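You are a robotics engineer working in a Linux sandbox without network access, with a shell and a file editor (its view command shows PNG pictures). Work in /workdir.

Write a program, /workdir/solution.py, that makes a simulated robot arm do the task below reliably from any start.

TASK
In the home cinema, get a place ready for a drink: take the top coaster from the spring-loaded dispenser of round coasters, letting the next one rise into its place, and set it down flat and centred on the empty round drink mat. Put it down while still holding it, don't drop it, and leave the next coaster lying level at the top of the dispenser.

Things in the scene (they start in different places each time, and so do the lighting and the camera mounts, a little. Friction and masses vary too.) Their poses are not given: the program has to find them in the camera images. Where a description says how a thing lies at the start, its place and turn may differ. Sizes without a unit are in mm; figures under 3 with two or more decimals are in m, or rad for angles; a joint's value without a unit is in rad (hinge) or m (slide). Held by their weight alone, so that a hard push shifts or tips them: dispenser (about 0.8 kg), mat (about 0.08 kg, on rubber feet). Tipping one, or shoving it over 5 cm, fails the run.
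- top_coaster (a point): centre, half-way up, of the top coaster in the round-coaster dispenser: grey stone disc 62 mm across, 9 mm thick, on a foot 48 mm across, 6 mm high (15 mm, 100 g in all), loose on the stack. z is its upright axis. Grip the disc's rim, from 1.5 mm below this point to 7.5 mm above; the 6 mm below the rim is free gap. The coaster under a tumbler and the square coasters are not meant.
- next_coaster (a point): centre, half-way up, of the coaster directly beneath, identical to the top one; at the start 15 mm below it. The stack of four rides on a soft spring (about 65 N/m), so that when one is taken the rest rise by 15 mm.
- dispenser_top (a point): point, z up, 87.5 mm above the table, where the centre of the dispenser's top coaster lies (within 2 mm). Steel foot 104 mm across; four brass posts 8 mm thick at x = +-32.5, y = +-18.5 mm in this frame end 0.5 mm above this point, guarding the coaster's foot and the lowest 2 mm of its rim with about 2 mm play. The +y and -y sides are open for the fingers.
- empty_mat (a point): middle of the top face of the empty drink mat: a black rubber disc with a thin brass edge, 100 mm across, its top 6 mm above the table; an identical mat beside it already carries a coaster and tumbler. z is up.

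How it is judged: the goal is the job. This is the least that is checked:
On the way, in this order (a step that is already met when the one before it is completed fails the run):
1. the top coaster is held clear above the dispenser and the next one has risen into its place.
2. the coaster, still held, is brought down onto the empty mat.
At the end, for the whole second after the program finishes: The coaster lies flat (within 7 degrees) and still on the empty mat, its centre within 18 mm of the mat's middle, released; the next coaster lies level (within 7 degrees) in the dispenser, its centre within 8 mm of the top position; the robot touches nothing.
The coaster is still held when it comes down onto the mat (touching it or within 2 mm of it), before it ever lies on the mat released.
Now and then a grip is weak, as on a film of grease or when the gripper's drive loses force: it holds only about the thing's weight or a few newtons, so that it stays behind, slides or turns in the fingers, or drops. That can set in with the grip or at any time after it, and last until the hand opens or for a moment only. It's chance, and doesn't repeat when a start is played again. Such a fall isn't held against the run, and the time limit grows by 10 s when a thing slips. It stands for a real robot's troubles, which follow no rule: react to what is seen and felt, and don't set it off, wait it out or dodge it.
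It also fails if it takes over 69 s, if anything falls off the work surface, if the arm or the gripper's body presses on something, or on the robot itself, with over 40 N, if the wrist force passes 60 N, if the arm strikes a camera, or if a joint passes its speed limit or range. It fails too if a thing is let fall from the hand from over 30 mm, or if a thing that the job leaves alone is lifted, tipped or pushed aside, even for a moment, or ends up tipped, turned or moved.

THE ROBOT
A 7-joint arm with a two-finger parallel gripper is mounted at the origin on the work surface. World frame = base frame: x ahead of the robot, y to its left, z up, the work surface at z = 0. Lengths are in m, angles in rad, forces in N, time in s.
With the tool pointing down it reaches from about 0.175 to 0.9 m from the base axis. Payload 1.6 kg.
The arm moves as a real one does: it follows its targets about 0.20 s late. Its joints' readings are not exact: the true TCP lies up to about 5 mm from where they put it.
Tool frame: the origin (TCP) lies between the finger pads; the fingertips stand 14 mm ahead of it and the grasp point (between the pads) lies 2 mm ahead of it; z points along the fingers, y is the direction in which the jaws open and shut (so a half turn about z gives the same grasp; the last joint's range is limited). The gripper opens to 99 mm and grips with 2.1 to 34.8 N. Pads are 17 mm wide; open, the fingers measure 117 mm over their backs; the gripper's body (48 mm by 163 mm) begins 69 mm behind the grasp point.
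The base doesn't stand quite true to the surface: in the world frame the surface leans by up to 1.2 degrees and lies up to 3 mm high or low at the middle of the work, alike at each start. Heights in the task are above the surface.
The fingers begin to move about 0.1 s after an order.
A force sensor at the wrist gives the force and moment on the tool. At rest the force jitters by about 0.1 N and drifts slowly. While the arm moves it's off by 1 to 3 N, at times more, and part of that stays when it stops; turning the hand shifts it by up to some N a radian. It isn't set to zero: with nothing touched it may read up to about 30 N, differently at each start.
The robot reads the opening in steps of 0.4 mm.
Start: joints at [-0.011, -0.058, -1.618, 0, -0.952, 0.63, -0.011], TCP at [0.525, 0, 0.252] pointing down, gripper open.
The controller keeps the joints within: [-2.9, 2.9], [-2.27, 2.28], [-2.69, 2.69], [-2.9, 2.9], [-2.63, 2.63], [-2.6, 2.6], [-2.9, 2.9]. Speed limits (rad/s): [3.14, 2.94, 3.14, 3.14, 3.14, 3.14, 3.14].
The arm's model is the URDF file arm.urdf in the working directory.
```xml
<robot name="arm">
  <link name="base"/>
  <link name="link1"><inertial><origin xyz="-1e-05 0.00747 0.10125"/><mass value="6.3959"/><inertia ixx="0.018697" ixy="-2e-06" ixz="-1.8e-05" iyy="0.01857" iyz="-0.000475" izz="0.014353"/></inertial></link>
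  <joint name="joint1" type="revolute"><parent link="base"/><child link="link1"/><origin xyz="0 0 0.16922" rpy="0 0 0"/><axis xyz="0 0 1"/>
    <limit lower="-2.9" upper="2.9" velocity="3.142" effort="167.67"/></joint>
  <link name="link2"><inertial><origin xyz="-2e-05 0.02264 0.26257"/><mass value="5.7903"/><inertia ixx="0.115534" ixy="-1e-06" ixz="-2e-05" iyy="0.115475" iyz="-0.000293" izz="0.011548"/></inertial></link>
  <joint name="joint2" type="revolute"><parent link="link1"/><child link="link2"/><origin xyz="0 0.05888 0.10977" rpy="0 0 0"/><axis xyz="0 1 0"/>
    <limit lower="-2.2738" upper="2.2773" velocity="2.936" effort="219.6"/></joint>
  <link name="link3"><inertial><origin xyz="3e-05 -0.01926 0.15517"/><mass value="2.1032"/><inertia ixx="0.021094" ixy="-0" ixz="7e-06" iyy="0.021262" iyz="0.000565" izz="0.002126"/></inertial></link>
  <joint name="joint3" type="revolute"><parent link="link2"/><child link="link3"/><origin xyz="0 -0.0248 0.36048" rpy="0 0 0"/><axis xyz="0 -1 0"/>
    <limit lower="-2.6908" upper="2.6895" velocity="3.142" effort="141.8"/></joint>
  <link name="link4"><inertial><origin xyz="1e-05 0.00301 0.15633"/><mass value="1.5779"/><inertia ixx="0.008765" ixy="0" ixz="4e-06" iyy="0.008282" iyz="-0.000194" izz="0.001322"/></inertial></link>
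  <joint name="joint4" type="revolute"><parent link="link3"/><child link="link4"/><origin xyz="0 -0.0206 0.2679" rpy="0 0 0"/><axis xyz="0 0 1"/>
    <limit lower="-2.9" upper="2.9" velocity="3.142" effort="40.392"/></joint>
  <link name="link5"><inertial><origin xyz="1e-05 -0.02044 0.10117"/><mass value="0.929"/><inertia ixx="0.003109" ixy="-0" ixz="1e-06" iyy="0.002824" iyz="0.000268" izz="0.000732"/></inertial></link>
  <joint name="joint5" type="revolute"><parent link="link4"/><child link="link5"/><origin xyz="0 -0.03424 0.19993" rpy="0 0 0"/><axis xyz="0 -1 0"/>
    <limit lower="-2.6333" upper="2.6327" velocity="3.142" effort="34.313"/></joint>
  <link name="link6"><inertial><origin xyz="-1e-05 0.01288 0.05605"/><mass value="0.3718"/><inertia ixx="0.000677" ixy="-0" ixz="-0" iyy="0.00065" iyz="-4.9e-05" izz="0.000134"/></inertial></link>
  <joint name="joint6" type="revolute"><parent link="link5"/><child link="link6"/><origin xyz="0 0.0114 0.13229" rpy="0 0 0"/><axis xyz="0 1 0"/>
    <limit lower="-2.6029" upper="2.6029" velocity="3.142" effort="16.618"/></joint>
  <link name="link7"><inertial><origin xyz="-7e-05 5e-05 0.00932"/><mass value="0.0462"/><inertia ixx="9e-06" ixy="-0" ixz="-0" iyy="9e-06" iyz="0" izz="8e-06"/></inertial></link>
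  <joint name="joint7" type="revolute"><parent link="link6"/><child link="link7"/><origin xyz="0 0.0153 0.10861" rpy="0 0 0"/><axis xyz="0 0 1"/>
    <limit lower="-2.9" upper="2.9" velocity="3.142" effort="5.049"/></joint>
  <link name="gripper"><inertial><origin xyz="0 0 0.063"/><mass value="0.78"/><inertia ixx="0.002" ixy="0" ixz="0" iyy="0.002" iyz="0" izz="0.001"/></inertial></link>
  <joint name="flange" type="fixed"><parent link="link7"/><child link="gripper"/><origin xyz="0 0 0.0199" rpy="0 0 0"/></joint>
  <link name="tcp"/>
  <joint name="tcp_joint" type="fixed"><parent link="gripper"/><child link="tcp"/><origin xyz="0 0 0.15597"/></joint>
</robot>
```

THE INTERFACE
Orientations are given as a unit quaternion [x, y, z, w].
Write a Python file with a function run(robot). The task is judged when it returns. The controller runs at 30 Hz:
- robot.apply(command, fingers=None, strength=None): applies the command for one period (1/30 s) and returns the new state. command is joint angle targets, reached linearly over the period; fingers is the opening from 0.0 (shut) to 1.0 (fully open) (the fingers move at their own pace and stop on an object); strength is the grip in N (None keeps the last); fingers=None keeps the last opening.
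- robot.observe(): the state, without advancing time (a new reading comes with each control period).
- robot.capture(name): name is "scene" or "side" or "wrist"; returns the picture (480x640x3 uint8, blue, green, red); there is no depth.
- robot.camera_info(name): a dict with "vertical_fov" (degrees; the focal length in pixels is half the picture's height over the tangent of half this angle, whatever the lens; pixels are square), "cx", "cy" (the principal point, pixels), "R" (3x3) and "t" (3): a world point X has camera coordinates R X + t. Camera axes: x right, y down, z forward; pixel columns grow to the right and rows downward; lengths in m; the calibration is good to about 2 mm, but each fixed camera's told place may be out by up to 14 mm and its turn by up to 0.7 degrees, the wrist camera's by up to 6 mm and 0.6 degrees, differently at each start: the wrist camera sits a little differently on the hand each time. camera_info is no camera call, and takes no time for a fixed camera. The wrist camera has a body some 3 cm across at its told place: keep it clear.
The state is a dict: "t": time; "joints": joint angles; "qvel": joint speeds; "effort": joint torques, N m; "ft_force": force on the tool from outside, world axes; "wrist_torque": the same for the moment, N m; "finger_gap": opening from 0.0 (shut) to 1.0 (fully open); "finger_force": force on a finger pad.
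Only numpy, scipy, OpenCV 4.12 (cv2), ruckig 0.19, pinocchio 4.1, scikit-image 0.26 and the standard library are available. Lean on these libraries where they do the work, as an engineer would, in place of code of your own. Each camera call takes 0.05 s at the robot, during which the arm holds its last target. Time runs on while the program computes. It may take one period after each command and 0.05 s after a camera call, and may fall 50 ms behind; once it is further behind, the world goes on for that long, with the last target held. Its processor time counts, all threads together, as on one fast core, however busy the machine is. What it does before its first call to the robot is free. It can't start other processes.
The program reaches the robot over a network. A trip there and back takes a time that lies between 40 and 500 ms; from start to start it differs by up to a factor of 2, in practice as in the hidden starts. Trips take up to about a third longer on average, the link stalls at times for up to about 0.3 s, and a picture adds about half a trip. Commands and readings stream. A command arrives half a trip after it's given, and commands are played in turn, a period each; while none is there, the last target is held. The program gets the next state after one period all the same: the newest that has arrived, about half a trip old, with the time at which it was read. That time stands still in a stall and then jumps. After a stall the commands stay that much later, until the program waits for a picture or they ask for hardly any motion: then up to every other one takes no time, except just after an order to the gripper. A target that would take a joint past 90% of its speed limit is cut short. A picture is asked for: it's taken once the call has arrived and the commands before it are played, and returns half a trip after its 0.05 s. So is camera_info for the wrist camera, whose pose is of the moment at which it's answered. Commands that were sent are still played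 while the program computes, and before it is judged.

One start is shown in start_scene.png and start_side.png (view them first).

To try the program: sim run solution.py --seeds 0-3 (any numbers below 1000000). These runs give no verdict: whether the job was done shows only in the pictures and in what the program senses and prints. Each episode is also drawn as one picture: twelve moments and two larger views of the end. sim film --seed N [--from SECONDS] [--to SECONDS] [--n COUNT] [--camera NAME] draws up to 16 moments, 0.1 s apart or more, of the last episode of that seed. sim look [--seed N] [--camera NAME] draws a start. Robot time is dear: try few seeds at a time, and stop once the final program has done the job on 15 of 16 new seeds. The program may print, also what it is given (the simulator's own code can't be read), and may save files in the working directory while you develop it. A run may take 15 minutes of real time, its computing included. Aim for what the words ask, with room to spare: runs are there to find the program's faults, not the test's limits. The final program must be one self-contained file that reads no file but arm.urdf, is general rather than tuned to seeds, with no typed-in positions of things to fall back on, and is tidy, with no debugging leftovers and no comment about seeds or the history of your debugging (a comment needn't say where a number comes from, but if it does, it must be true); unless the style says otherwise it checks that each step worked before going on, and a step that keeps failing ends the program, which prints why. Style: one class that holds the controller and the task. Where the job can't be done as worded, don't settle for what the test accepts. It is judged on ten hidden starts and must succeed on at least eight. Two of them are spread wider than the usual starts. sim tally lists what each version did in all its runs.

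View /workdir/start_scene.png

View /workdir/start_side.png

```bash
cd /workdir; ls -la; sim --help; sim run --help; sim look --help; sim film --help; nproc; python3 -V
```

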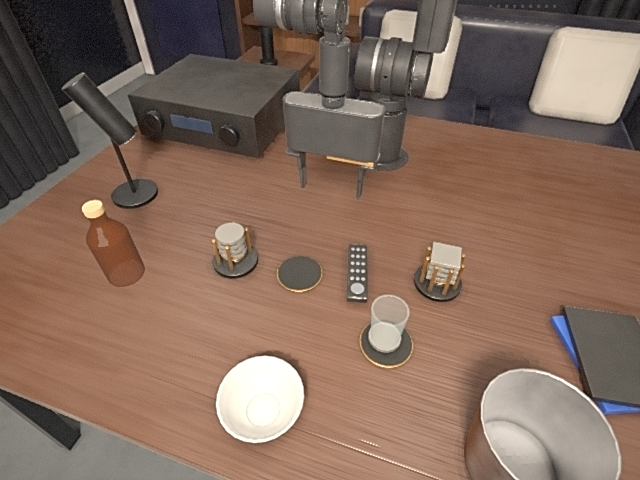

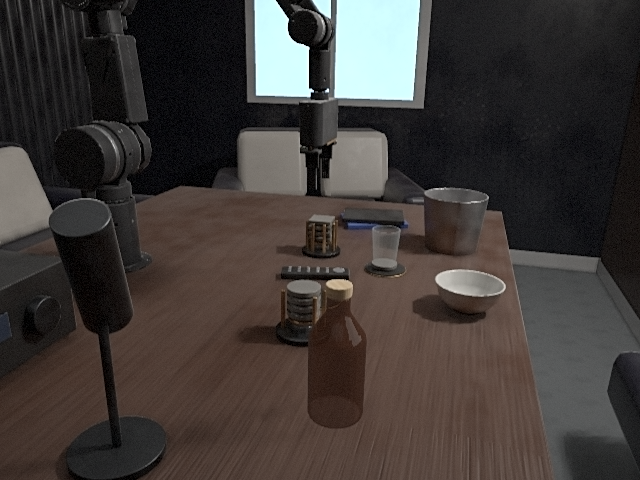

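```text
total 876
drwxr-xr-x  3 agent agent   4096 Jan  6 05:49 .
drwxr-xr-x 23 root  root    4096 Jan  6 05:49 ..
-rw-r--r--  1 agent agent   3472 Jan  1  1970 arm.urdf
drwxr-xr-x  2 agent agent   4096 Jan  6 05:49 pics
-rw-r--r--  1 agent agent 448580 Jan  1  1970 start_scene.png
-rw-r--r--  1 agent agent 426820 Jan  1  1970 start_side.png
usage: sim [-h] {run,look,film,tally} ...

positional arguments:
  {run,look,film,tally}

options:
  -h, --help            show this help message and exit
usage: sim run [-h] [--seeds SEEDS] [--film] program

positional arguments:
  program

options:
  -h, --help     show this help message and exit
  --seeds SEEDS
  --film
usage: sim look [-h] [--seed SEED] [--camera CAMERA]

options:
  -h, --help       show this help message and exit
  --seed SEED
  --camera CAMERA
usage: sim film [-h] [--seed SEED] [--from START] [--to STOP] [--n N]
                [--camera CAMERA]

options:
  -h, --help       show this help message and exit
  --seed SEED
  --from START
  --to STOP
  --n N
  --camera CAMERA
4
Python 3.13.15
```

```bash
cd /workdir; for s in 1 2 3 4 5 6; do sim look --seed $s --camera scene; done; sim look --seed 1 --camera wrist; sim look --seed 1; ls -la pics; sim tally
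```

```text
picture: /workdir/pics/look_1.png
picture: /workdir/pics/look_2.png
picture: /workdir/pics/look_3.png
picture: /workdir/pics/look_4.png
picture: /workdir/pics/look_5.png
picture: /workdir/pics/look_6.png
picture: /workdir/pics/look_7.png
picture: /workdir/pics/look_8.png
total 3512
drwxr-xr-x 2 agent agent   4096 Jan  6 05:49 .
drwxr-xr-x 3 agent agent   4096 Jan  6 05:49 ..
-rw-r--r-- 1 agent agent 458527 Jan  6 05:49 look_1.png
-rw-r--r-- 1 agent agent 451165 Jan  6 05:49 look_2.png
-rw-r--r-- 1 agent agent 442831 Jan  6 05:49 look_3.png
-rw-r--r-- 1 agent agent 467773 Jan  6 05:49 look_4.png
-rw-r--r-- 1 agent agent 452638 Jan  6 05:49 look_5.png
-rw-r--r-- 1 agent agent 456823 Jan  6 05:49 look_6.png
-rw-r--r-- 1 agent agent 381786 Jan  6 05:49 look_7.png
-rw-r--r-- 1 agent agent 458527 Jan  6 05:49 look_8.png
no runs yet
```

```bash
cd /workdir; python3 -c "
import cv2,numpy as np
I=[cv2.imread(f'pics/look_{i}.png') for i in range(1,8)]
print([i.shape for i in I])
cv2.imwrite('/tmp/m.png',np.vstack([np.hstack(I[0:2]),np.hstack(I[2:4]),np.hstack(I[4:6])]))"
```

View /tmp/m.png

View /workdir/pics/look_7.png

```text
[(480, 640, 3), (480, 640, 3), (480, 640, 3), (480, 640, 3), (480, 640, 3), (480, 640, 3), (480, 640, 3)]
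```

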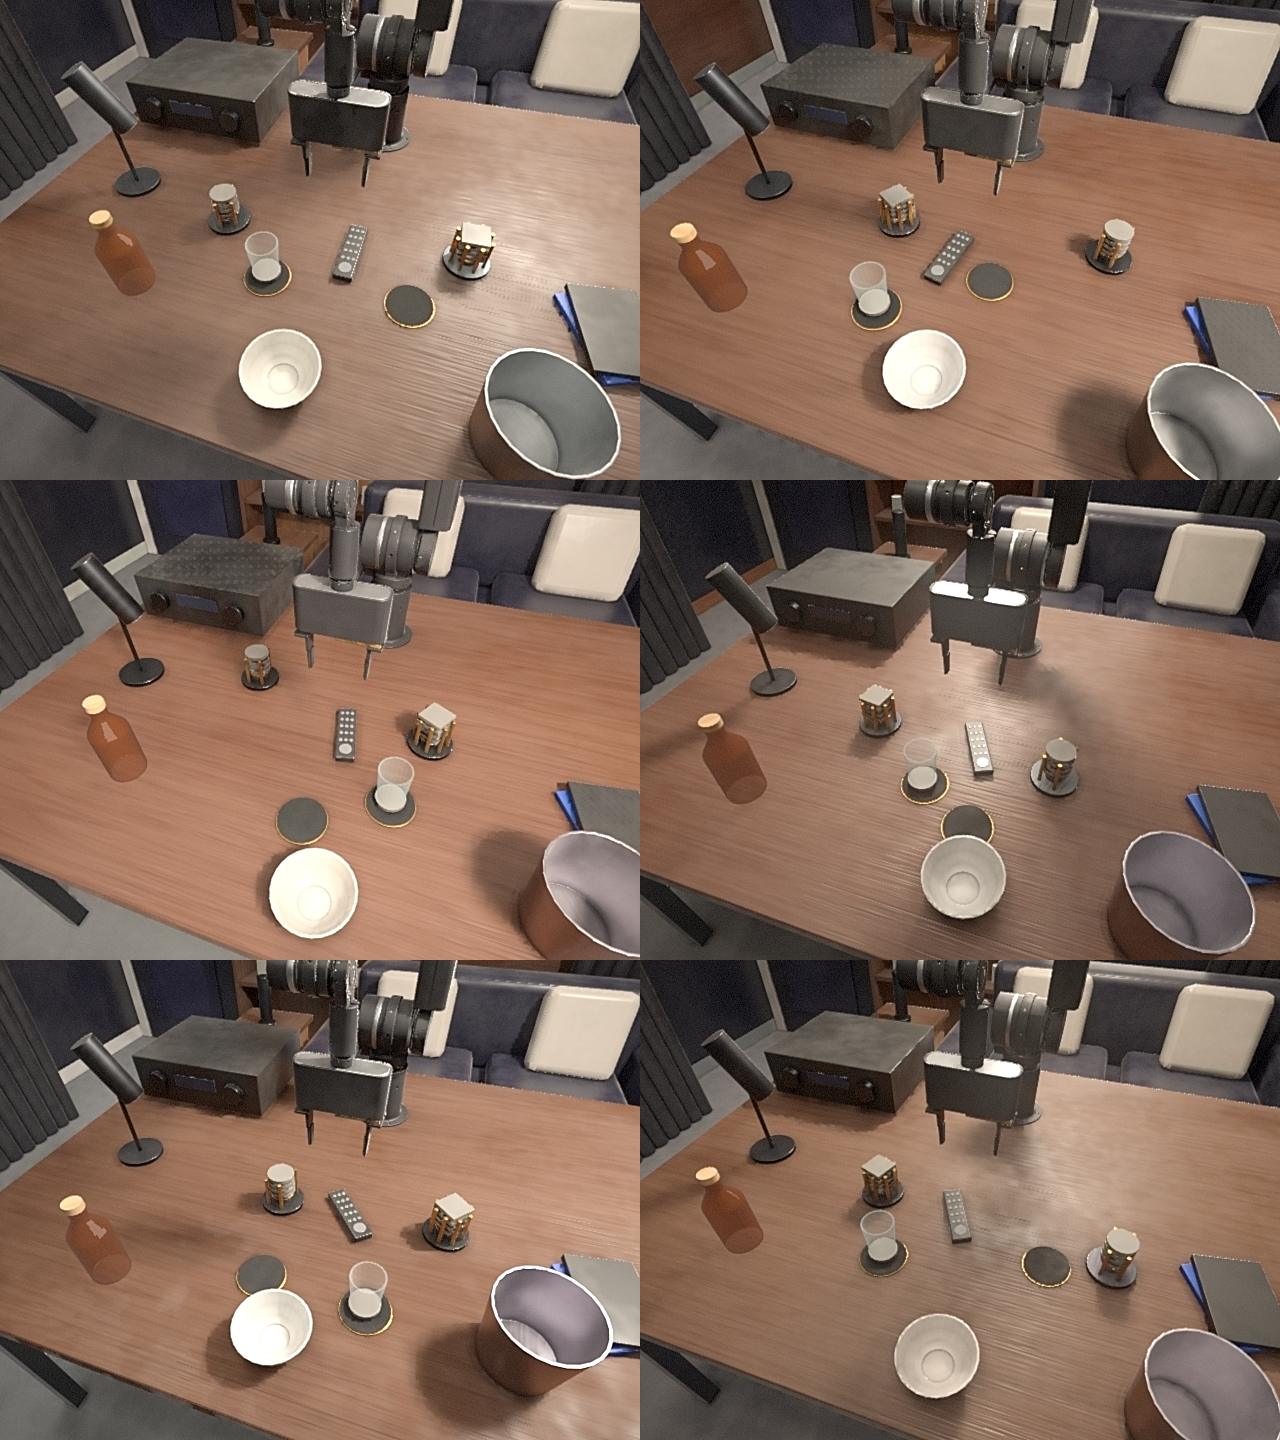

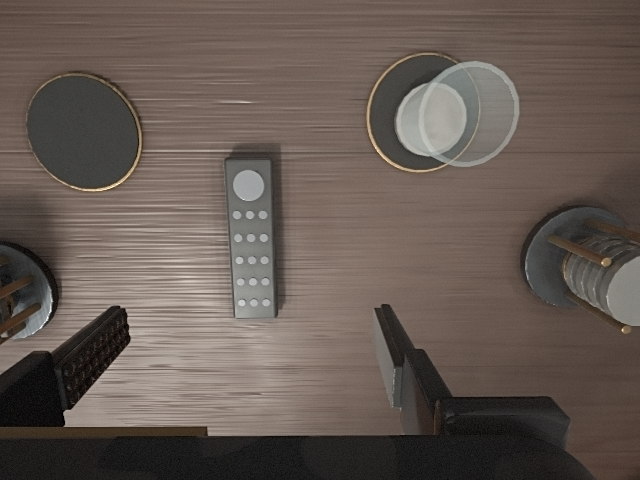

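```bash
cd /workdir; mkdir -p dev; cat > dev/p0.py <<'E'
import numpy as np, cv2, pinocchio as pin, pickle, time
def run(robot):
    np.set_printoptions(precision=4,suppress=True)
    m=pin.buildModelFromUrdf('arm.urdf'); d=m.createData(); f=m.getFrameId('tcp')
    s=robot.observe(); print(s)
    q=np.array(s['joints']); pin.framesForwardKinematics(m,d,q); T=d.oMf[f].homogeneous; print(T)
    for n in ['scene','side','wrist']:
        c=robot.camera_info(n); print(n,c, robot.observe()['t'])
        R=np.array(c['R']);t=np.array(c['t']); C=np.eye(4);C[:3,:3]=R.T;C[:3,3]=-R.T@t; print(C)
        if n=='wrist': print(np.linalg.inv(T)@C)
        im=robot.capture(n); print(robot.observe()['t'])
    for i in range(40):
        s=robot.apply(q,fingers=0.0 if i>5 else None,strength=15)
        print(round(s['t'],3),np.array(s['joints'])-q,np.array(s['ft_force']),s['finger_gap'],s['finger_force'])
    cv2.imwrite('dev/closed.png',robot.capture('wrist'))
E
sim run dev/p0.py --seeds 1; ls dev
```

```text
seed 1: ran (4.99 s)
  peaks (forces smoothed over 0.04 s; joint_speed as a share of its limit): {'wrist_N': 0.01, 'joint_speed': 0.0}
  printed:
    {'t': 0.0, 'joints': array([-0.0113, -0.0572, -1.6185,  0.0001, -0.9519,  0.6298, -0.0113]), 'qvel': array([-0.003 , -0.0002,  0.0034,  0.0028,  0.002 ,  0.0027,  0.0016]), 'effort': array([ -0.1729, -18.9604,  21.101 ,  -0.5661,   1.5033,   0.0056,
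             0.0155]), 'ft_force': array([ 0.8356, -5.2595, -2.3945]), 'wrist_torque': array([-0.0344, -0.051 ,  0.0827]), 'finger_force': 0.0, 'finger_gap': 0.9991525423728813}
    [[-1.     -0.     -0.0014  0.5246]
     [-0.      1.      0.0001  0.    ]
     [ 0.0014  0.0001 -1.      0.2518]
     [ 0.      0.      0.      1.    ]]
    scene {'vertical_fov': 62.26436166365245, 'cx': 320.6833040982155, 'cy': 233.28913864141725, 'R': array([[-0.3076,  0.9515, -0.0031],
           [ 0.6977,  0.2233, -0.6807],
           [-0.647 , -0.2115, -0.7325]]), 't': array([ 0.1964, -0.3155,  1.2481])} 0.0
    [[-0.3076  0.6977 -0.647   1.0881]
     [ 0.9515  0.2233 -0.2115  0.1476]
     [-0.0031 -0.6807 -0.7325  0.7001]
     [ 0.      0.      0.      1.    ]]
    0.3417
    side {'vertical_fov': 48.24722221586962, 'cx': 314.40870129379584, 'cy': 247.93843872854157, 'R': array([[ 0.9547,  0.2974, -0.0097],
           [ 0.0828, -0.2968, -0.9514],
           [-0.2858,  0.9075, -0.3079]]), 't': array([-0.463 ,  0.0387,  1.3544])} 0.3417
    [[ 0.9547  0.0828 -0.2858  0.8259]
     [ 0.2974 -0.2968  0.9075 -1.0799]
     [-0.0097 -0.9514 -0.3079  0.4494]
     [ 0.      0.      0.      1.    ]]
    0.8167
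    wrist {'vertical_fov': 62.014730448012244, 'cx': 313.7680699174212, 'cy': 244.40819427278112, 'R': array([[-0.0002, -1.    , -0.0002],
           [-0.9625,  0.0001,  0.2712],
           [-0.2712,  0.0002, -0.9625]]), 't': array([-0.0215,  0.4692,  0.5341])} 1.15
    [[-0.0002 -0.9625 -0.2712  0.5964]
     [-1.      0.0001  0.0002 -0.0217]
     [-0.0002  0.2712 -0.9625  0.3869]
     [ 0.      0.      0.      1.    ]]
    [[ 0.0002  0.9629  0.2698 -0.0717]
     [-1.      0.0001  0.0002 -0.0217]
     [ 0.0001 -0.2698  0.9629 -0.1351]
     [ 0.      0.      0.      1.    ]]
    1.675
    1.708 [-0. -0. -0. -0.  0. -0. -0.] [ 0.8739 -5.2559 -2.5127] 0.9991525423728813 0.0
    1.733 [ 0. -0. -0. -0.  0.  0.  0.] [ 0.9964 -5.1193 -2.3038] 0.9991525423728813 0.0
    1.75 [ 0. -0. -0.  0. -0.  0. -0.] [ 0.8252 -5.2851 -2.2723] 0.9991525423728813 0.0
    1.783 [ 0. -0.  0. -0.  0.  0.  0.] [ 0.87   -5.2828 -2.5146] 0.9991525423728813 0.0
    1.85 [-0. -0. -0.  0. -0. -0.  0.] [ 0.8995 -5.1792 -2.2368] 0.9991525423728813 0.0
    1.883 [ 0.  0. -0.  0.  0. -0.  0.] [ 0.6781 -5.2395 -2.357 ] 0.9991525423728813 0.0
    1.917 [ 0. -0. -0.  0. -0.  0.  0.] [ 0.6689 -5.2136 -2.6056] 0.9991525423728813 0.0
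    1.95 [ 0.  0.  0.  0. -0.  0.  0.] [ 0.9104 -5.2105 -2.4411] 0.9991525423728813 0.0
    1.967 [-0.  0.  0.  0. -0. -0.  0.] [ 0.7362 -5.2258 -2.3768] 0.9991525423728813 0.0
    2.0 [ 0. -0. -0. -0.  0. -0.  0.] [ 0.887  -5.3635 -2.397 ] 0.9991525423728813 0.0
    2.033 [ 0. -0. -0.  0. -0. -0.  0.] [ 0.9815 -5.2647 -2.3594] 0.9991525423728813 0.0
    2.067 [ 0. -0.  0.  0. -0. -0. -0.] [ 0.585  -5.1475 -2.3846] 0.9991525423728813 0.0
    2.1 [ 0. -0. -0.  0.  0. -0.  0.] [ 0.93   -5.2266 -1.9287] 0.9991525423728813 0.0
    2.15 [-0. -0.  0.  0. -0.  0.  0.] [ 0.7638 -5.2603 -2.3913] 0.9991525423728813 0.0
    2.183 [-0.  0. -0.  0. -0. -0. -0.] [ 0.7826 -5.0977 -2.5673] 0.9991525423728813 0.0
    2.217 [-0. -0.  0.  0. -0. -0.  0.] [ 0.7349 -5.5261 -2.4019] 0.9991525423728813 0.0
    2.25 [ 0.  0.  0. -0.  0. -0. -0.] [ 0.7877 -5.3728 -2.3738] 0.9991525423728813 0.0
    2.283 [-0. -0.  0.  0. -0.  0. -0.] [ 1.0398 -5.2158 -2.3989] 0.9951876513317193 0.0
    2.317 [-0. -0.  0.  0. -0.  0. -0.] [ 0.9907 -5.0535 -2.3136] 0.9555387409200969 0.0
    2.317 [-0. -0.  0.  0. -0.  0. -0.] [ 0.9907 -5.0535 -2.3136] 0.9555387409200969 0.0
    2.35 [-0. -0.  0.  0. -0. -0.  0.] [ 0.873  -5.345  -2.4267] 0.8921004842615012 0.0
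    2.383 [-0. -0.  0.  0. -0. -0. -0.] [ 0.9969 -5.3703 -2.4664] 0.8128026634382567 0.0
    2.4 [-0. -0.  0.  0. -0. -0. -0.] [ 0.6184 -5.3073 -2.2203] 0.7691888619854722 0.0
    2.433 [-0. -0.  0.  0. -0.  0. -0.] [ 0.669  -5.2856 -2.4379] 0.6859261501210655 0.0
    2.467 [-0. -0. -0.  0.  0. -0. -0.] [ 0.8301 -5.4039 -2.3642] 0.5947336561743342 0.0
    2.55 [ 0.  0. -0.  0. -0.  0.  0.] [ 0.8157 -5.2819 -2.3498] 0.3726997578692494 0.0
    2.583 [-0. -0.  0.  0.  0. -0.  0.] [ 0.7135 -5.2186 -2.2381] 0.2815072639225182 0.0
    2.617 [ 0. -0. -0. -0. -0. -0.  0.] [ 0.8734 -5.2894 -2.2444] 0.19031476997578692 0.0
    2.65 [-0. -0.  0. -0. -0. -0.  0.] [ 0.7431 -5.1293 -2.2849] 0.10308716707021791 0.0
    2.683 [-0. -0.  0.  0. -0. -0. -0.] [ 1.0756 -5.279  -2.3086] 0.051543583535108954 0.0
    2.708 [ 0. -0.  0.  0.  0. -0.  0.] [ 0.8235 -5.3614 -2.2056] 0.031719128329297824 0.0
    2.742 [ 0. -0.  0.  0. -0. -0.  0.] [ 0.8663 -5.5337 -2.563 ] 0.015859564164648912 0.0
    2.783 [ 0. -0. -0. -0. -0. -0. -0.] [ 0.9454 -5.1371 -2.2263] 0.007929782082324456 0.0
    2.817 [-0.  0. -0. -0.  0. -0.  0.] [ 0.6836 -5.4036 -2.2626] 0.003964891041162228 0.0
    2.85 [ 0. -0. -0.  0.  0.  0.  0.] [ 1.041  -5.2373 -2.2074] 0.003964891041162228 0.0
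    2.883 [ 0.  0. -0. -0. -0. -0.  0.] [ 0.6068 -5.1729 -2.2876] 0.003964891041162228 0.0
    2.917 [-0. -0.  0. -0. -0. -0. -0.] [ 0.9623 -5.1042 -2.2689] 0.003964891041162228 0.0
    2.95 [-0. -0.  0. -0. -0. -0.  0.] [ 0.9642 -5.2137 -2.5145] 0.003964891041162228 0.0
    2.983 [-0. -0. -0.  0. -0. -0. -0.] [ 0.7338 -5.1469 -2.4024] 0.003964891041162228 0.0
    3.017 [-0.  0. -0. -0. -0. -0.  0.] [ 0.9208 -5.1096 -2.4668] 0.003964891041162228 0.0
seed 1 drawn, picture: /workdir/pics/film_1_1.png
1 run
closed.png
p0.py
```

```bash
cd /workdir; cat > dev/base.py <<'E'
import numpy as np, cv2, pinocchio as pin, pickle, time, os
from scipy.spatial.transform import Rotation as Rot
np.set_printoptions(precision=4,suppress=True,linewidth=200)
class B:
    def __init__(s,robot):
        s.r=robot; s.m=pin.buildModelFromUrdf('arm.urdf'); s.d=s.m.createData(); s.f=s.m.getFrameId('tcp')
        s.s=robot.observe(); s.q=np.array(s.s['joints']); s.q0=s.q.copy(); s.shots=[]; s.log=[]
        c=robot.camera_info('wrist'); s.c=c
        C=np.eye(4);C[:3,:3]=c['R'].T;C[:3,3]=-c['R'].T@c['t']; s.X=np.linalg.inv(s.fk(s.q))@C
        s.p=s.fk(s.q)[:3,3].copy(); s.yaw=0.; s.tilt=0.
    def fk(s,q):
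        pin.framesForwardKinematics(s.m,s.d,np.asarray(q)); return s.d.oMf[s.f].homogeneous.copy()
    def ik(s,p,R,q):
        q=q.copy()
        for i in range(4):
            T=s.fk(q); e=np.r_[p-T[:3,3],pin.log3(R@T[:3,:3].T)]
            J=pin.computeFrameJacobian(s.m,s.d,q,s.f,pin.LOCAL_WORLD_ALIGNED)
            Ji=J.T@np.linalg.inv(J@J.T+1e-6*np.eye(6))
            n=(s.q0-q)*np.array([0,1,1,1,1,1,0])*(0.02 if i==0 else 0)
            q+=Ji@e+n-Ji@J@n
        return q
    def step(s,**k):
        s.s=s.r.apply(s.q,**k); s.log.append(dict(s.s,cmd=s.q.copy()))
    def move(s,p,yaw=0.,tilt=0.,T=2.,**k):
        p=np.array(p,float); n=int(T*30)
        for i in range(1,n+1):
            u=i/n; u=u**3*(10-15*u+6*u*u)
            R=Rot.from_euler('ZY',[s.yaw+u*(yaw-s.yaw),np.pi-(s.tilt+u*(tilt-s.tilt))]).as_matrix()
            s.q=s.ik(s.p+u*(p-s.p),R,s.q); s.step(**k)
        s.p,s.yaw,s.tilt=p,yaw,tilt
    def wait(s,T,**k):
        for i in range(int(T*30)): s.step(**k)
    def shot(s,name='wrist'):
        im=s.r.capture(name); s.step()
        s.shots.append(dict(im=im,q=np.array(s.s['joints']),T=s.fk(s.s['joints']),cmd=s.fk(s.q),X=s.X,c=s.c if name=='wrist' else s.r.camera_info(name),name=name,gap=s.s['finger_gap'],t=s.s['t']))
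        return im
    def save(s,tag):
        n=0
        while os.path.exists(f'dev/{tag}_{n}.pkl'): n+=1
        pickle.dump((s.shots,s.log),open(f'dev/{tag}_{n}.pkl','wb')); print('saved',tag,n)
E
cat dev/base.py > dev/p1.py; cat >> dev/p1.py <<'E'
def run(robot):
    b=B(robot); print(b.c['vertical_fov'],b.c['cx'],b.c['cy'],b.X[:3,3]); b.shot('scene'); b.shot()
    b.move([0.47,0,0.47],0,0.27,1.8); b.wait(.4); b.shot(); print(b.q)
    b.move([0.42,0.2,0.42],0,0.27,1.3); b.wait(.4); b.shot()
    b.move([0.42,-0.2,0.42],0,0.27,1.8); b.wait(.4); b.shot(); print(b.shots[-1]['T']-b.shots[-1]['cmd'])
    b.save('sv')
E
sim run dev/p1.py --seeds 1-4
python3 -c "
import pickle,cv2,numpy as np
cv2.imwrite('/tmp/m.png',np.vstack([np.hstack([s['im'] for s in pickle.load(open(f'dev/sv_{i}.pkl','rb'))[0][2:]]) for i in range(4)]))"
```

View /tmp/m.png

```text
seed 1: ran (10.58 s)
  peaks (forces smoothed over 0.04 s; joint_speed as a share of its limit): {'wrist_N': 0.57, 'joint_speed': 0.41}
  printed:
    62.014730448012244 313.7680699174212 244.40819427278112 [-0.0717 -0.0217 -0.1351]
    [-0.0164 -0.3848 -1.5002  0.0044 -1.0552  0.7011 -0.015 ]
    [[ 0.0001 -0.0006  0.0002  0.    ]
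     [-0.0006 -0.      0.      0.0003]
     [-0.0002 -0.0002  0.0001  0.0001]
     [ 0.      0.      0.      0.    ]]
    saved sv 0
seed 2: ran (10.07 s)
  peaks (forces smoothed over 0.04 s; joint_speed as a share of its limit): {'wrist_N': 0.57, 'joint_speed': 0.41}
  printed:
    62.014730448012244 313.7680699174212 244.40819427278112 [-0.0717 -0.0217 -0.1351]
    [-0.0164 -0.3848 -1.5002  0.0044 -1.0552  0.7011 -0.015 ]
    [[ 0.0001 -0.0006  0.0002  0.    ]
     [-0.0006 -0.      0.      0.0003]
     [-0.0002 -0.0002  0.0001  0.0001]
     [ 0.      0.      0.      0.    ]]
    saved sv 3
seed 3: ran (9.51 s)
  peaks (forces smoothed over 0.04 s; joint_speed as a share of its limit): {'wrist_N': 0.57, 'joint_speed': 0.41}
  printed:
    62.014730448012244 313.7680699174212 244.40819427278112 [-0.0717 -0.0217 -0.1351]
    [-0.0164 -0.3848 -1.5002  0.0044 -1.0552  0.7011 -0.015 ]
    [[ 0.0001 -0.0007  0.0002  0.    ]
     [-0.0007 -0.      0.      0.0004]
     [-0.0002 -0.0002  0.0001  0.0001]
     [ 0.      0.      0.      0.    ]]
    saved sv 1
seed 4: ran (9.8 s)
  peaks (forces smoothed over 0.04 s; joint_speed as a share of its limit): {'wrist_N': 0.89, 'joint_speed': 0.41}
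  printed:
    62.014730448012244 313.7680699174212 244.40819427278112 [-0.0717 -0.0217 -0.1351]
    [-0.0164 -0.3848 -1.5002  0.0044 -1.0552  0.7011 -0.015 ]
    [[ 0.0001 -0.0007  0.0003  0.    ]
     [-0.0008 -0.     -0.      0.0004]
     [-0.0003 -0.0002  0.0001  0.0001]
     [ 0.      0.      0.      0.    ]]
    saved sv 2
seed 1 drawn, picture: /workdir/pics/film_5_1.png
seed 2 drawn, picture: /workdir/pics/film_5_2.png
seed 3 drawn, picture: /workdir/pics/film_5_3.png
seed 4 drawn, picture: /workdir/pics/film_5_4.png
4 run
```

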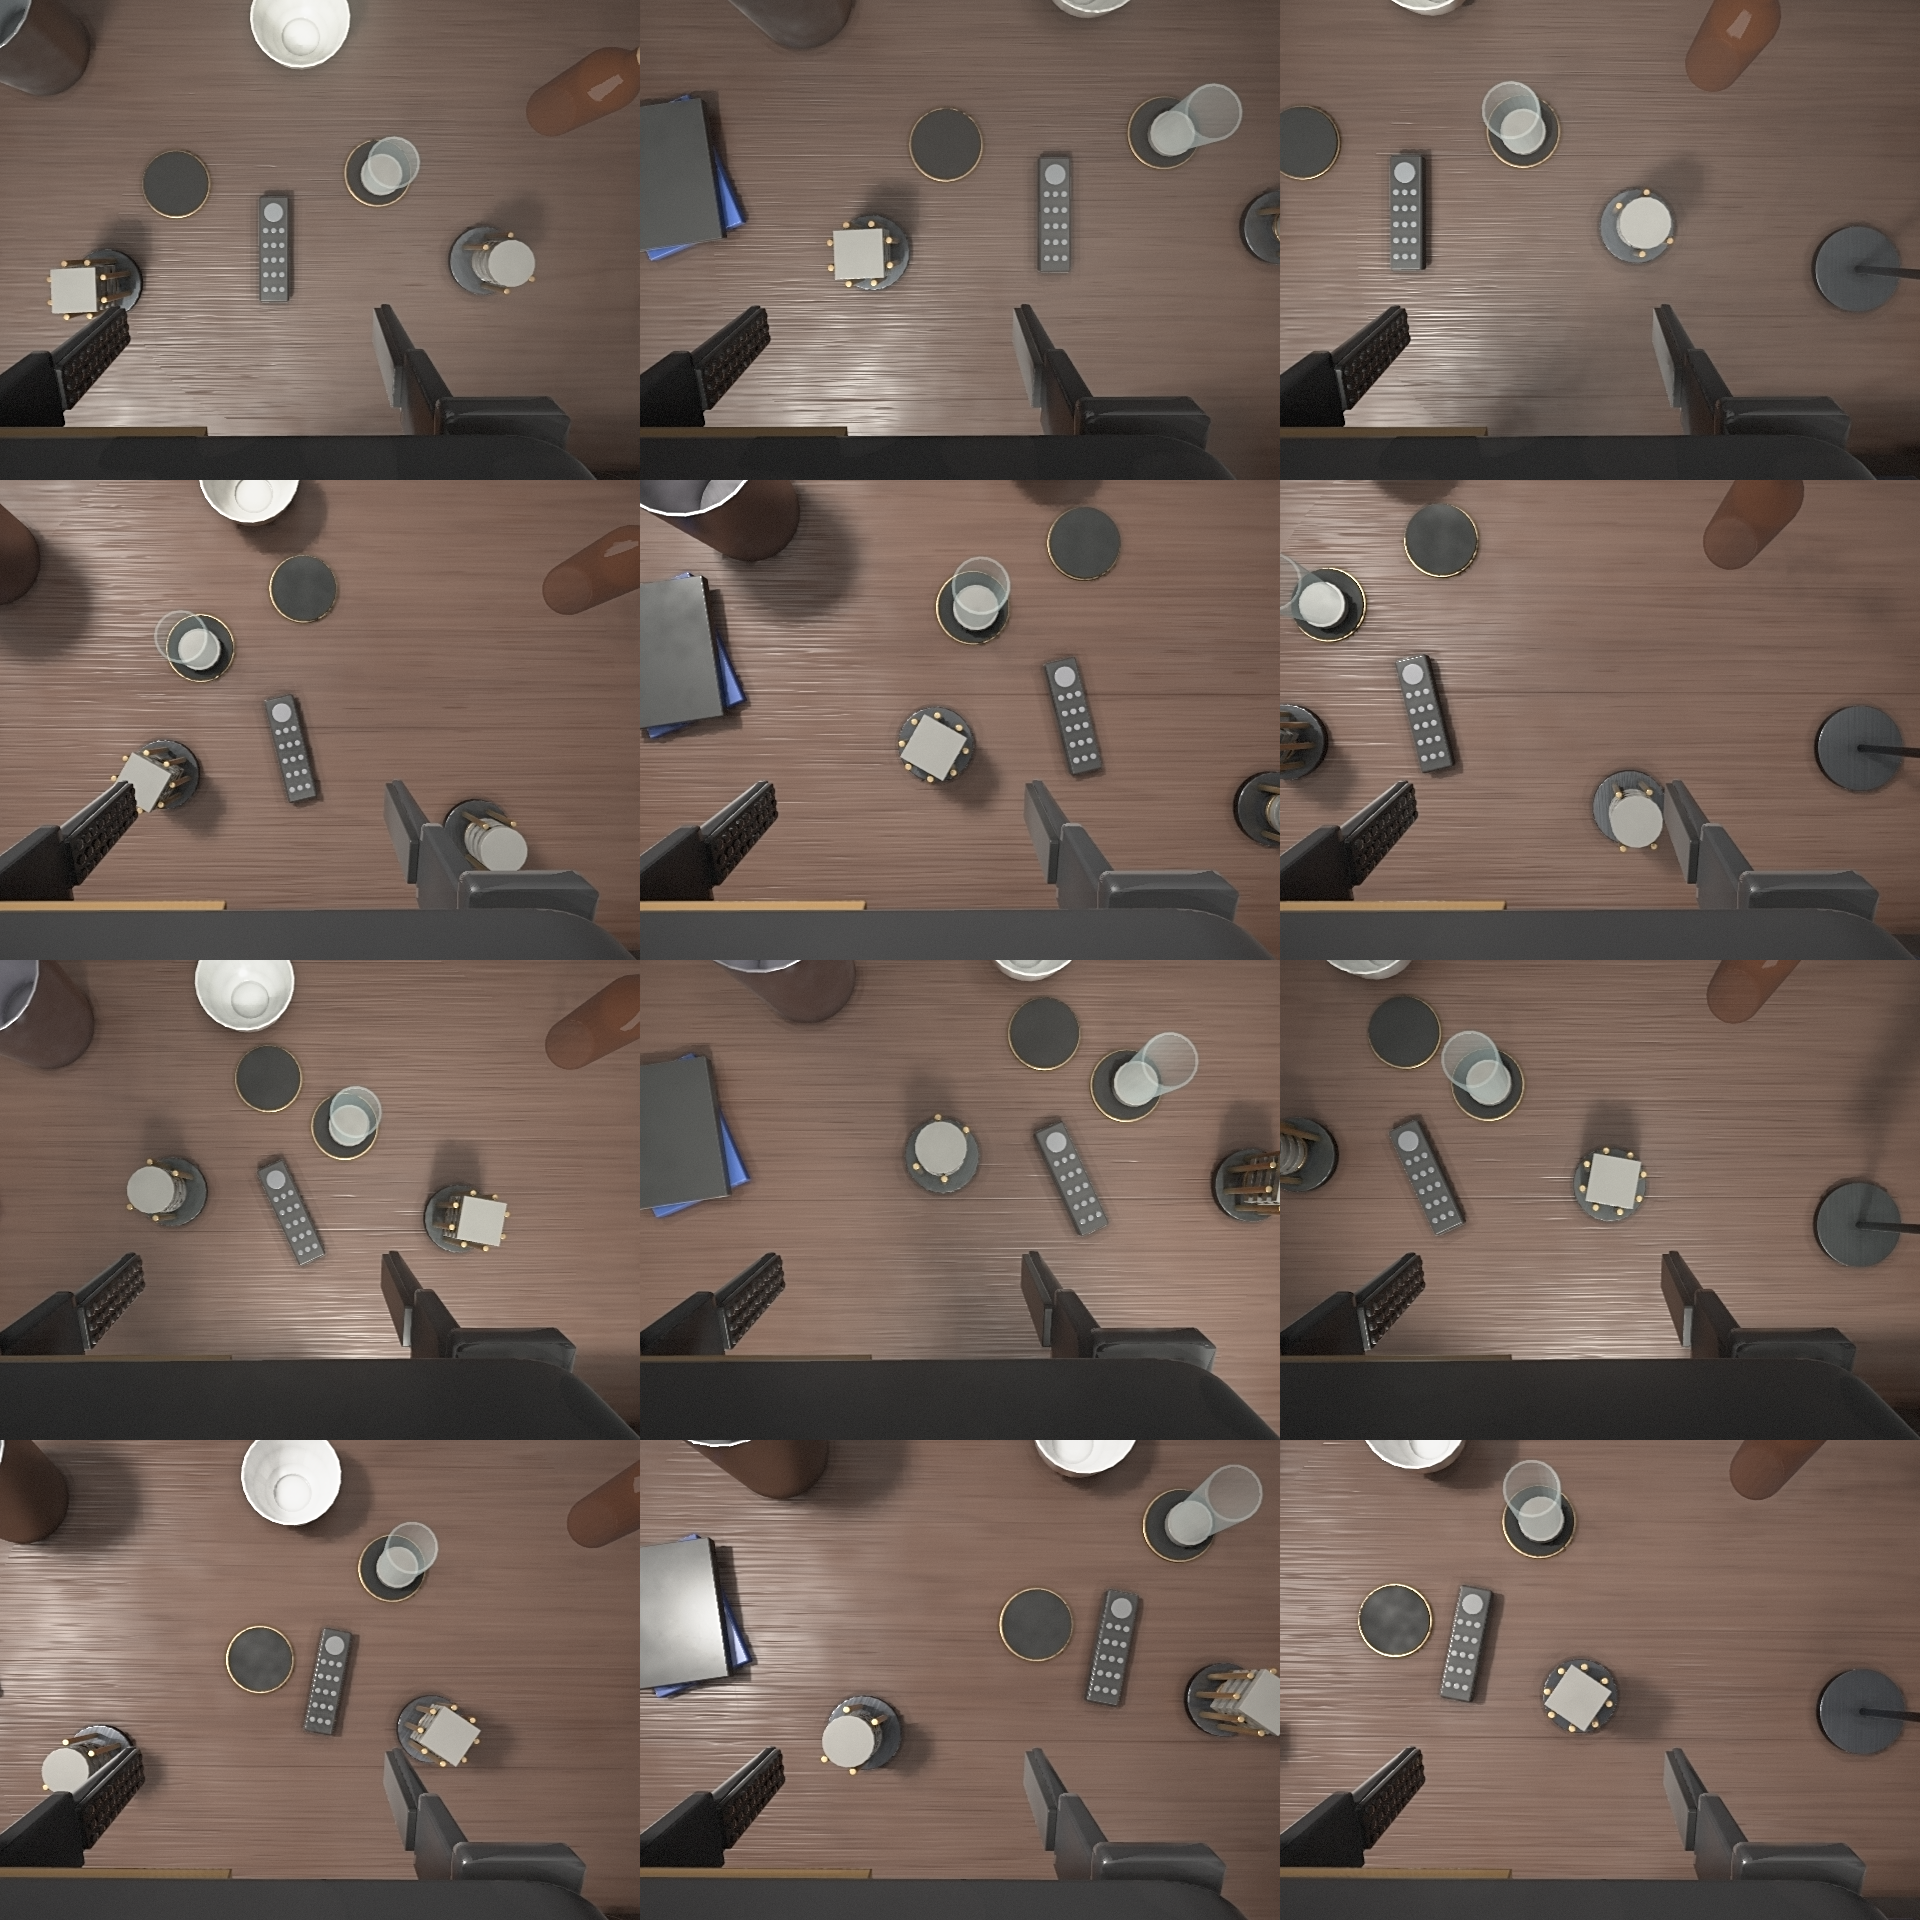

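```bash
cd /workdir; cat > dev/vis.py <<'E'
import numpy as np, cv2, pickle
from scipy.optimize import least_squares
from scipy.ndimage import gaussian_filter1d
from skimage.feature import peak_local_max
F=240/np.tan(np.radians(62.014730448012244/2)); CC=np.array([313.7680699174212,244.40819427278112]); K1=-0.08
def project(P,C,k1=None):
    k1=K1 if k1 is None else k1
    p=(P-C[:3,3])@C[:3,:3]; n=p[...,:2]/p[...,2:]
    r2=np.minimum((n*n).sum(-1,keepdims=True),1.5)
    return F*n*(1+k1*r2)+CC
def rays(uv,C,k1=None):
    k1=K1 if k1 is None else k1
    d=(uv-CC)/F; n=d.copy()
    for i in range(8): n=d/(1+k1*(n*n).sum(-1,keepdims=True))
    return np.concatenate([n,np.ones_like(n[...,:1])],-1)@C[:3,:3].T
def sample(im,uv):
    return cv2.remap(im,uv.astype(np.float32),None,cv2.INTER_LINEAR,borderMode=cv2.BORDER_REPLICATE)
def circles(im,C,z,r,sign,n=5,cell=0.002):
    xs=np.arange(0.15,0.9,cell); ys=np.arange(-0.55,0.55,cell)
    P=np.stack([*np.meshgrid(xs,ys,indexing='ij'),np.full((len(xs),len(ys)),z)],-1)
    g=sample(cv2.GaussianBlur(np.log(im[...,2].astype(np.float32)+10),(0,0),0.8),project(P,C))
    gx=cv2.Sobel(g,-1,0,1)/8; gy=cv2.Sobel(g,-1,1,0)/8; m=np.hypot(gx,gy)+0.02
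    k=int(r/cell)+3; a,b=np.mgrid[-k:k+1,-k:k+1]; d=np.hypot(a,b)+1e-9
    w=np.exp(-.5*((d-r/cell)/0.7)**2); w/=w.sum()
    S=sign*(cv2.filter2D(gx/m,-1,w*a/d)+cv2.filter2D(gy/m,-1,w*b/d))
    return [(P[i,j],S[i,j]) for i,j in peak_local_max(S,min_distance=10,num_peaks=n,threshold_abs=0.2)]
def polar(c,rs,n=90):
    a=np.arange(n)*2*np.pi/n; u=np.c_[np.cos(a),np.sin(a),0*a]
    return c+u[:,None]*np.asarray(rs)[None,:,None]
def edges(im,C,c,r,sign,band,ch=2):
    rs=np.linspace(r-band,r+band,81); uv=project(polar(c,rs),C)
    px=np.linalg.norm(uv[:,1]-uv[:,0],axis=-1).mean()
    g=sign*gaussian_filter1d(sample(im[...,ch].astype(np.float32),uv),0.7/px,axis=1,order=1,mode='nearest')/px
    j=g.argmax(1); i=np.arange(len(j)); ok=(g[i,j]>4)&(j>0)&(j<80)
    return uv[i,j][ok]
def fit(im,C,c,r,sign,bands=(0.006,0.003),ch=2):
    for band in bands:
        uv=edges(im,C,c,r,sign,band,ch); d=rays(uv,C); o=C[:3,3]
        f=lambda c:(np.linalg.norm((o+d*((c[2]-o[2])/d[:,2:])-c)[:,:2],axis=1)-r)*F/(o[2]-c[2])
        s=least_squares(f,c,loss='cauchy',f_scale=0.5,x_scale=0.001); c=s.x
    inl=abs(s.fun)<1
    return c,inl.sum()/90,np.std(s.fun[inl]),uv[inl]
E
cat > dev/t1.py <<'E'
from vis import *
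np.set_printoptions(precision=4,suppress=True,linewidth=200)
obs={}
for n in range(4):
    sh=pickle.load(open(f'sv_{n}.pkl','rb'))[0]
    for k,s in enumerate(sh[1:]):
        C=s['T']@s['X']
        for nm,z,r,sg in [('mat',.006,.048,1),('coa',.095,.031,-1)]:
            for c,sc in circles(s['im'],C,z,r,sg,3):
                if sc<.35: continue
                c2,fr,sd,uv=fit(s['im'],C,c,r,sg)
                pl=sample(s['im'],project(polar(c2,np.linspace(0,.8*r,10)),C)).reshape(-1,3)
                print(n,k,nm,c,'%.2f'%sc,c2,'%.2f %.2f'%(fr,sd),pl.mean(0).round(),pl.std(0).round())
E
cd dev; python3 t1.py
```

```text
0 0 mat [ 0.612 -0.122  0.006] 0.56 [ 0.613  -0.117   0.0285] 0.88 0.54 [141. 147. 147.] [39. 40. 39.]
0 0 mat [0.602 0.206 0.006] 0.46 [0.6003 0.187  0.0335] 0.52 0.54 [62. 64. 65.] [2. 2. 2.]
0 0 mat [0.434 0.316 0.006] 0.40 [0.438  0.303  0.0185] 0.30 0.55 [39. 47. 56.] [18. 17. 19.]
0 0 coa [ 0.474 -0.296  0.095] 0.48 [ 0.476  -0.2916  0.0992] 0.46 0.36 [125. 132. 133.] [1. 1. 1.]
0 0 coa [0.412 0.264 0.095] 0.42 [0.406  0.2708 0.0872] 0.27 0.49 [ 96. 104. 116.] [32. 32. 34.]
0 0 coa [0.358 0.164 0.095] 0.38 [0.3481 0.168  0.083 ] 0.26 0.51 [129. 137. 150.] [26. 24. 24.]
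0 1 mat [ 0.612 -0.12   0.006] 0.70 [ 0.6088 -0.1173  0.0247] 0.91 0.27 [148. 155. 156.] [36. 37. 37.]
0 1 mat [0.596 0.194 0.006] 0.68 [0.5905 0.1811 0.0413] 0.97 0.39 [69. 72. 73.] [1. 1. 1.]
0 1 mat [0.466 0.288 0.006] 0.43 [ 0.465   0.2902 -0.    ] 0.41 0.55 [50. 54. 59.] [17. 19. 21.]
0 1 coa [ 0.476 -0.286  0.095] 0.80 [ 0.4772 -0.2784  0.1107] 0.97 0.37 [158. 166. 169.] [2. 2. 2.]
0 1 coa [ 0.732 -0.422  0.095] 0.38 [ 0.722  -0.4005  0.122 ] 0.21 0.47 [ 58.  74. 106.] [15. 13. 10.]
0 1 coa [0.44  0.302 0.095] 0.38 [0.4445 0.2848 0.1279] 0.41 0.50 [180. 189. 191.] [2. 2. 2.]
0 2 mat [0.594 0.19  0.006] 0.80 [0.5884 0.1892 0.0282] 0.99 0.27 [67. 70. 73.] [1. 1. 1.]
0 2 mat [ 0.618 -0.134  0.006] 0.47 [ 0.6041 -0.1081  0.0426] 0.63 0.39 [133. 139. 138.] [39. 40. 38.]
0 2 mat [0.5   0.528 0.006] 0.41 [0.4984 0.5246 0.0117] 0.32 0.60 [96. 86. 82.] [34. 22. 22.]
0 2 coa [ 0.588 -0.09   0.095] 0.51 [ 0.6003 -0.1137  0.0538] 0.90 0.51 [155. 162. 160.] [4. 5. 4.]
0 2 coa [0.442 0.292 0.095] 0.48 [0.4405 0.2946 0.0855] 0.46 0.53 [179. 188. 190.] [2. 2. 2.]
0 2 coa [0.764 0.024 0.095] 0.42 [0.7543 0.0301 0.1113] 0.33 0.49 [153. 161. 162.] [18. 18. 18.]
0 3 mat [ 0.614 -0.12   0.006] 0.69 [ 0.6066 -0.1247  0.0319] 0.96 0.38 [155. 162. 162.] [39. 40. 40.]
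0 3 mat [0.22  0.186 0.006] 0.40 [ 0.2124  0.2038 -0.0184] 0.29 0.57 [21. 21. 22.] [7. 8. 8.]
0 3 mat [0.252 0.156 0.006] 0.38 [0.2518 0.1615 0.0011] 0.30 0.51 [36. 38. 39.] [21. 21. 21.]
0 3 coa [ 0.478 -0.282  0.095] 0.83 [ 0.478  -0.2829  0.09  ] 0.94 0.22 [187. 196. 198.] [1. 1. 1.]
0 3 coa [ 0.766 -0.016  0.095] 0.40 [ 0.7462 -0.0299  0.1314] 0.40 0.53 [171. 181. 182.] [23. 23. 23.]
0 3 coa [0.256 0.034 0.095] 0.38 [0.26   0.0274 0.1034] 0.38 0.55 [154. 163. 176.] [12. 12. 12.]
1 0 mat [0.628 0.162 0.006] 0.56 [0.6234 0.147  0.0348] 0.62 0.50 [156. 163. 161.] [44. 46. 46.]
1 0 mat [0.372 0.162 0.006] 0.45 [0.3732 0.1616 0.0079] 0.31 0.51 [60. 67. 81.] [16. 17. 20.]
1 0 mat [ 0.342 -0.272  0.006] 0.43 [ 0.35   -0.26    0.0295] 0.38 0.29 [47. 53. 59.] [18. 21. 25.]
1 0 coa [0.368 0.146 0.095] 0.47 [0.3605 0.151  0.0852] 0.29 0.45 [ 97. 112. 141.] [6. 5. 5.]
1 0 coa [0.426 0.22  0.095] 0.46 [0.4128 0.2399 0.0736] 0.26 0.49 [145. 152. 156.] [51. 53. 52.]
1 0 coa [0.402 0.278 0.095] 0.41 [0.3927 0.2939 0.0786] 0.28 0.48 [146. 154. 160.] [37. 39. 36.]
1 1 mat [0.622 0.156 0.006] 0.78 [0.6136 0.1454 0.0401] 1.00 0.41 [155. 162. 161.] [50. 52. 53.]
1 1 mat [ 0.714 -0.004  0.006] 0.68 [ 0.7012 -0.0063  0.0389] 0.96 0.36 [73. 75. 75.] [3. 3. 3.]
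1 1 mat [0.382 0.168 0.006] 0.54 [0.3837 0.1699 0.0047] 0.46 0.57 [54. 60. 70.] [12. 14. 18.]
1 1 coa [ 0.332 -0.278  0.095] 0.70 [ 0.3405 -0.2638  0.1239] 0.73 0.51 [150. 158. 160.] [2. 2. 2.]
1 1 coa [0.428 0.208 0.095] 0.41 [0.4292 0.207  0.0958] 0.39 0.46 [168. 175. 178.] [27. 28. 28.]
1 1 coa [0.8   0.066 0.095] 0.37 [0.8114 0.0668 0.079 ] 0.38 0.55 [234. 239. 240.] [9. 8. 8.]
1 2 mat [0.62  0.152 0.006] 0.75 [0.6104 0.1522 0.0331] 0.97 0.34 [146. 153. 152.] [44. 46. 47.]
1 2 mat [ 0.72  -0.016  0.006] 0.50 [0.6949 0.0028 0.0525] 0.59 0.44 [71. 73. 72.] [2. 2. 2.]
1 2 mat [0.49  0.528 0.006] 0.45 [0.4874 0.5092 0.0392] 0.31 0.55 [100.  96.  96.] [33. 29. 28.]
1 2 coa [0.424 0.202 0.095] 0.54 [0.424  0.2031 0.0822] 0.46 0.51 [172. 180. 183.] [1. 1. 2.]
1 2 coa [ 0.344 -0.248  0.095] 0.48 [ 0.3365 -0.2685  0.0706] 0.52 0.50 [104. 111. 115.] [15. 14. 13.]
1 2 coa [0.582 0.438 0.095] 0.43 [0.5916 0.4537 0.0616] 0.46 0.55 [117. 127. 147.] [16. 17. 17.]
1 3 mat [0.628 0.18  0.006] 0.53 [ 0.6302  0.1886 -0.0053] 0.26 0.54 [178. 184. 184.] [43. 44. 44.]
1 3 mat [ 0.708 -0.008  0.006] 0.50 [ 0.6979 -0.0171  0.0384] 0.44 0.39 [75. 77. 77.] [4. 4. 4.]
1 3 mat [0.234 0.168 0.006] 0.45 [0.2392 0.1613 0.0151] 0.38 0.53 [23. 24. 28.] [4. 4. 5.]
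1 3 coa [ 0.336 -0.272  0.095] 0.80 [ 0.3366 -0.2719  0.0983] 0.96 0.25 [160. 167. 169.] [1. 1. 1.]
1 3 coa [0.602 0.12  0.095] 0.76 [0.6088 0.1354 0.0719] 0.61 0.62 [193. 200. 200.] [8. 8. 8.]
1 3 coa [0.328 0.138 0.095] 0.38 [0.3184 0.1628 0.063 ] 0.34 0.44 [ 95. 106. 129.] [ 9. 12. 19.]
2 0 mat [ 0.624 -0.07   0.006] 0.70 [ 0.6223 -0.0678  0.0215] 0.97 0.48 [149. 157. 156.] [40. 42. 43.]
2 0 mat [0.526 0.182 0.006] 0.48 [ 0.522   0.195  -0.0127] 0.30 0.47 [53. 59. 63.] [14. 15. 18.]
2 0 mat [ 0.482 -0.236  0.006] 0.48 [ 0.4827 -0.2374  0.0068] 0.42 0.53 [47. 57. 66.] [19. 20. 21.]
2 0 coa [0.52  0.198 0.095] 0.47 [0.5239 0.1902 0.1074] 0.51 0.54 [118. 125. 126.] [2. 3. 3.]
2 0 coa [ 0.48  -0.244  0.095] 0.41 [ 0.4763 -0.255   0.0867] 0.26 0.51 [169. 178. 180.] [1. 1. 1.]
2 0 coa [ 0.406 -0.058  0.095] 0.40 [ 0.4    -0.0596  0.0875] 0.33 0.51 [168. 179. 195.] [21. 21. 20.]
2 1 mat [0.698 0.05  0.006] 0.80 [0.6899 0.0467 0.0295] 1.00 0.42 [68. 70. 71.] [2. 2. 2.]
2 1 mat [ 0.622 -0.068  0.006] 0.75 [ 0.6198 -0.0676  0.0195] 0.93 0.22 [155. 163. 162.] [41. 43. 43.]
2 1 mat [0.302 0.396 0.006] 0.46 [ 0.302   0.3972 -0.0021] 0.31 0.50 [35. 37. 40.] [4. 4. 3.]
2 1 coa [0.522 0.196 0.095] 0.82 [0.5207 0.1911 0.1074] 0.99 0.35 [151. 160. 161.] [2. 2. 2.]
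2 1 coa [ 0.48  -0.244  0.095] 0.51 [ 0.4792 -0.2486  0.0862] 0.47 0.51 [182. 192. 194.] [1. 1. 1.]
2 1 coa [0.316 0.24  0.095] 0.39 [0.3144 0.2408 0.0856] 0.27 0.58 [73. 81. 96.] [4. 3. 3.]
2 2 mat [0.698 0.048 0.006] 0.63 [0.6843 0.0546 0.0378] 0.74 0.50 [68. 71. 72.] [2. 2. 2.]
2 2 mat [ 0.628 -0.078  0.006] 0.54 [ 0.6151 -0.059   0.0361] 0.71 0.44 [144. 151. 150.] [48. 49. 47.]
2 2 mat [ 0.478 -0.262  0.006] 0.45 [ 0.4772 -0.2464  0.0227] 0.52 0.49 [51. 62. 75.] [20. 21. 24.]
2 2 coa [0.52  0.194 0.095] 0.83 [0.5203 0.1935 0.0935] 0.86 0.26 [161. 170. 172.] [2. 2. 2.]
2 2 coa [0.288 0.406 0.095] 0.43 [0.2957 0.394  0.1087] 0.29 0.50 [ 99. 114. 140.] [6. 5. 6.]
2 2 coa [ 0.482 -0.258  0.095] 0.37 [ 0.4814 -0.2542  0.0992] 0.28 0.47 [105. 115. 122.] [48. 47. 45.]
2 3 mat [ 0.624 -0.068  0.006] 0.70 [ 0.6155 -0.0761  0.0346] 0.96 0.56 [143. 149. 145.] [40. 41. 40.]
2 3 mat [0.712 0.064 0.006] 0.51 [0.6917 0.0431 0.0418] 0.51 0.54 [56. 58. 58.] [2. 2. 2.]
2 3 mat [0.53  0.196 0.006] 0.41 [ 0.5287  0.2125 -0.0123] 0.49 0.55 [51. 55. 57.] [17. 18. 20.]
2 3 coa [ 0.48  -0.244  0.095] 0.49 [ 0.4808 -0.245   0.0731] 0.48 0.51 [174. 183. 185.] [1. 1. 1.]
2 3 coa [0.768 0.04  0.095] 0.45 [0.7649 0.0368 0.0995] 0.38 0.52 [147. 154. 154.] [24. 24. 23.]
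2 3 coa [0.52  0.168 0.095] 0.45 [0.524  0.1934 0.0608] 0.56 0.47 [69. 75. 79.] [17. 16. 16.]
3 0 mat [0.54  0.062 0.006] 0.70 [0.5418 0.0587 0.0226] 1.00 0.21 [86. 89. 90.] [5. 5. 5.]
3 0 mat [ 0.442 -0.196  0.006] 0.39 [ 0.4339 -0.1998 -0.0004] 0.47 0.50 [ 86.  98. 109.] [28. 29. 31.]
3 0 mat [ 0.694 -0.156  0.006] 0.38 [ 0.6997 -0.1637 -0.0218] 0.23 0.44 [164. 170. 170.] [24. 25. 25.]
3 0 coa [ 0.434 -0.202  0.095] 0.40 [ 0.4319 -0.2034  0.0915] 0.28 0.58 [153. 160. 163.] [6. 7. 7.]
3 0 coa [ 0.512 -0.09   0.095] 0.38 [ 0.5157 -0.0912  0.1094] 0.26 0.46 [ 97. 110. 137.] [4. 5. 5.]
3 0 coa [ 0.4   -0.172  0.095] 0.37 [ 0.3747 -0.1889  0.0613] 0.20 0.50 [ 94. 108. 134.] [20. 21. 19.]
3 1 mat [0.54  0.062 0.006] 0.86 [0.5391 0.0597 0.0219] 1.00 0.12 [82. 84. 85.] [4. 4. 4.]
3 1 mat [ 0.682 -0.144  0.006] 0.76 [ 0.6746 -0.1378  0.0316] 0.98 0.33 [143. 149. 149.] [44. 46. 46.]
3 1 mat [0.254 0.38  0.006] 0.46 [0.2718 0.3545 0.0486] 0.39 0.58 [24. 25. 26.] [6. 6. 7.]
3 1 coa [0.384 0.318 0.095] 0.64 [0.3857 0.3125 0.1004] 0.62 0.49 [189. 198. 202.] [3. 3. 3.]
3 1 coa [ 0.434 -0.202  0.095] 0.50 [ 0.4323 -0.2034  0.0913] 0.44 0.54 [169. 177. 181.] [2. 2. 2.]
3 1 coa [0.262 0.264 0.095] 0.41 [0.2478 0.2855 0.0608] 0.37 0.57 [ 93. 107. 131.] [13. 11. 11.]
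3 2 mat [0.538 0.06  0.006] 0.82 [0.5341 0.0651 0.0255] 1.00 0.19 [72. 74. 75.] [2. 2. 2.]
3 2 mat [ 0.69  -0.164  0.006] 0.55 [ 0.6759 -0.14    0.0384] 0.52 0.51 [135. 141. 141.] [40. 42. 41.]
3 2 mat [0.366 0.248 0.006] 0.42 [ 0.3627  0.2503 -0.0215] 0.39 0.48 [59. 64. 74.] [ 8. 10. 14.]
3 2 coa [0.384 0.306 0.095] 0.82 [0.3845 0.304  0.0998] 1.00 0.25 [185. 193. 198.] [2. 2. 2.]
3 2 coa [ 0.654 -0.114  0.095] 0.64 [ 0.664  -0.1307  0.0695] 0.70 0.56 [154. 161. 160.] [5. 5. 5.]
3 2 coa [0.786 0.492 0.095] 0.45 [0.7889 0.4935 0.0931] 0.39 0.58 [125. 125. 125.] [19. 19. 19.]
3 3 mat [ 0.688 -0.142  0.006] 0.73 [ 0.6734 -0.1466  0.0362] 0.94 0.53 [141. 147. 147.] [43. 45. 45.]
3 3 mat [0.546 0.07  0.006] 0.49 [0.5398 0.0516 0.0377] 0.66 0.53 [88. 91. 92.] [7. 7. 7.]
3 3 mat [0.224 0.152 0.006] 0.48 [0.2229 0.1528 0.0025] 0.33 0.57 [25. 25. 27.] [6. 6. 6.]
3 3 coa [ 0.436 -0.202  0.095] 0.54 [ 0.4352 -0.2011  0.0738] 0.44 0.47 [174. 182. 186.] [3. 3. 3.]
3 3 coa [ 0.762 -0.026  0.095] 0.47 [ 0.7506 -0.0323  0.1131] 0.44 0.45 [242. 244. 244.] [3. 3. 2.]
3 3 coa [0.238 0.032 0.095] 0.37 [0.222  0.0465 0.0577] 0.36 0.44 [ 97. 111. 136.] [9. 7. 7.]
```

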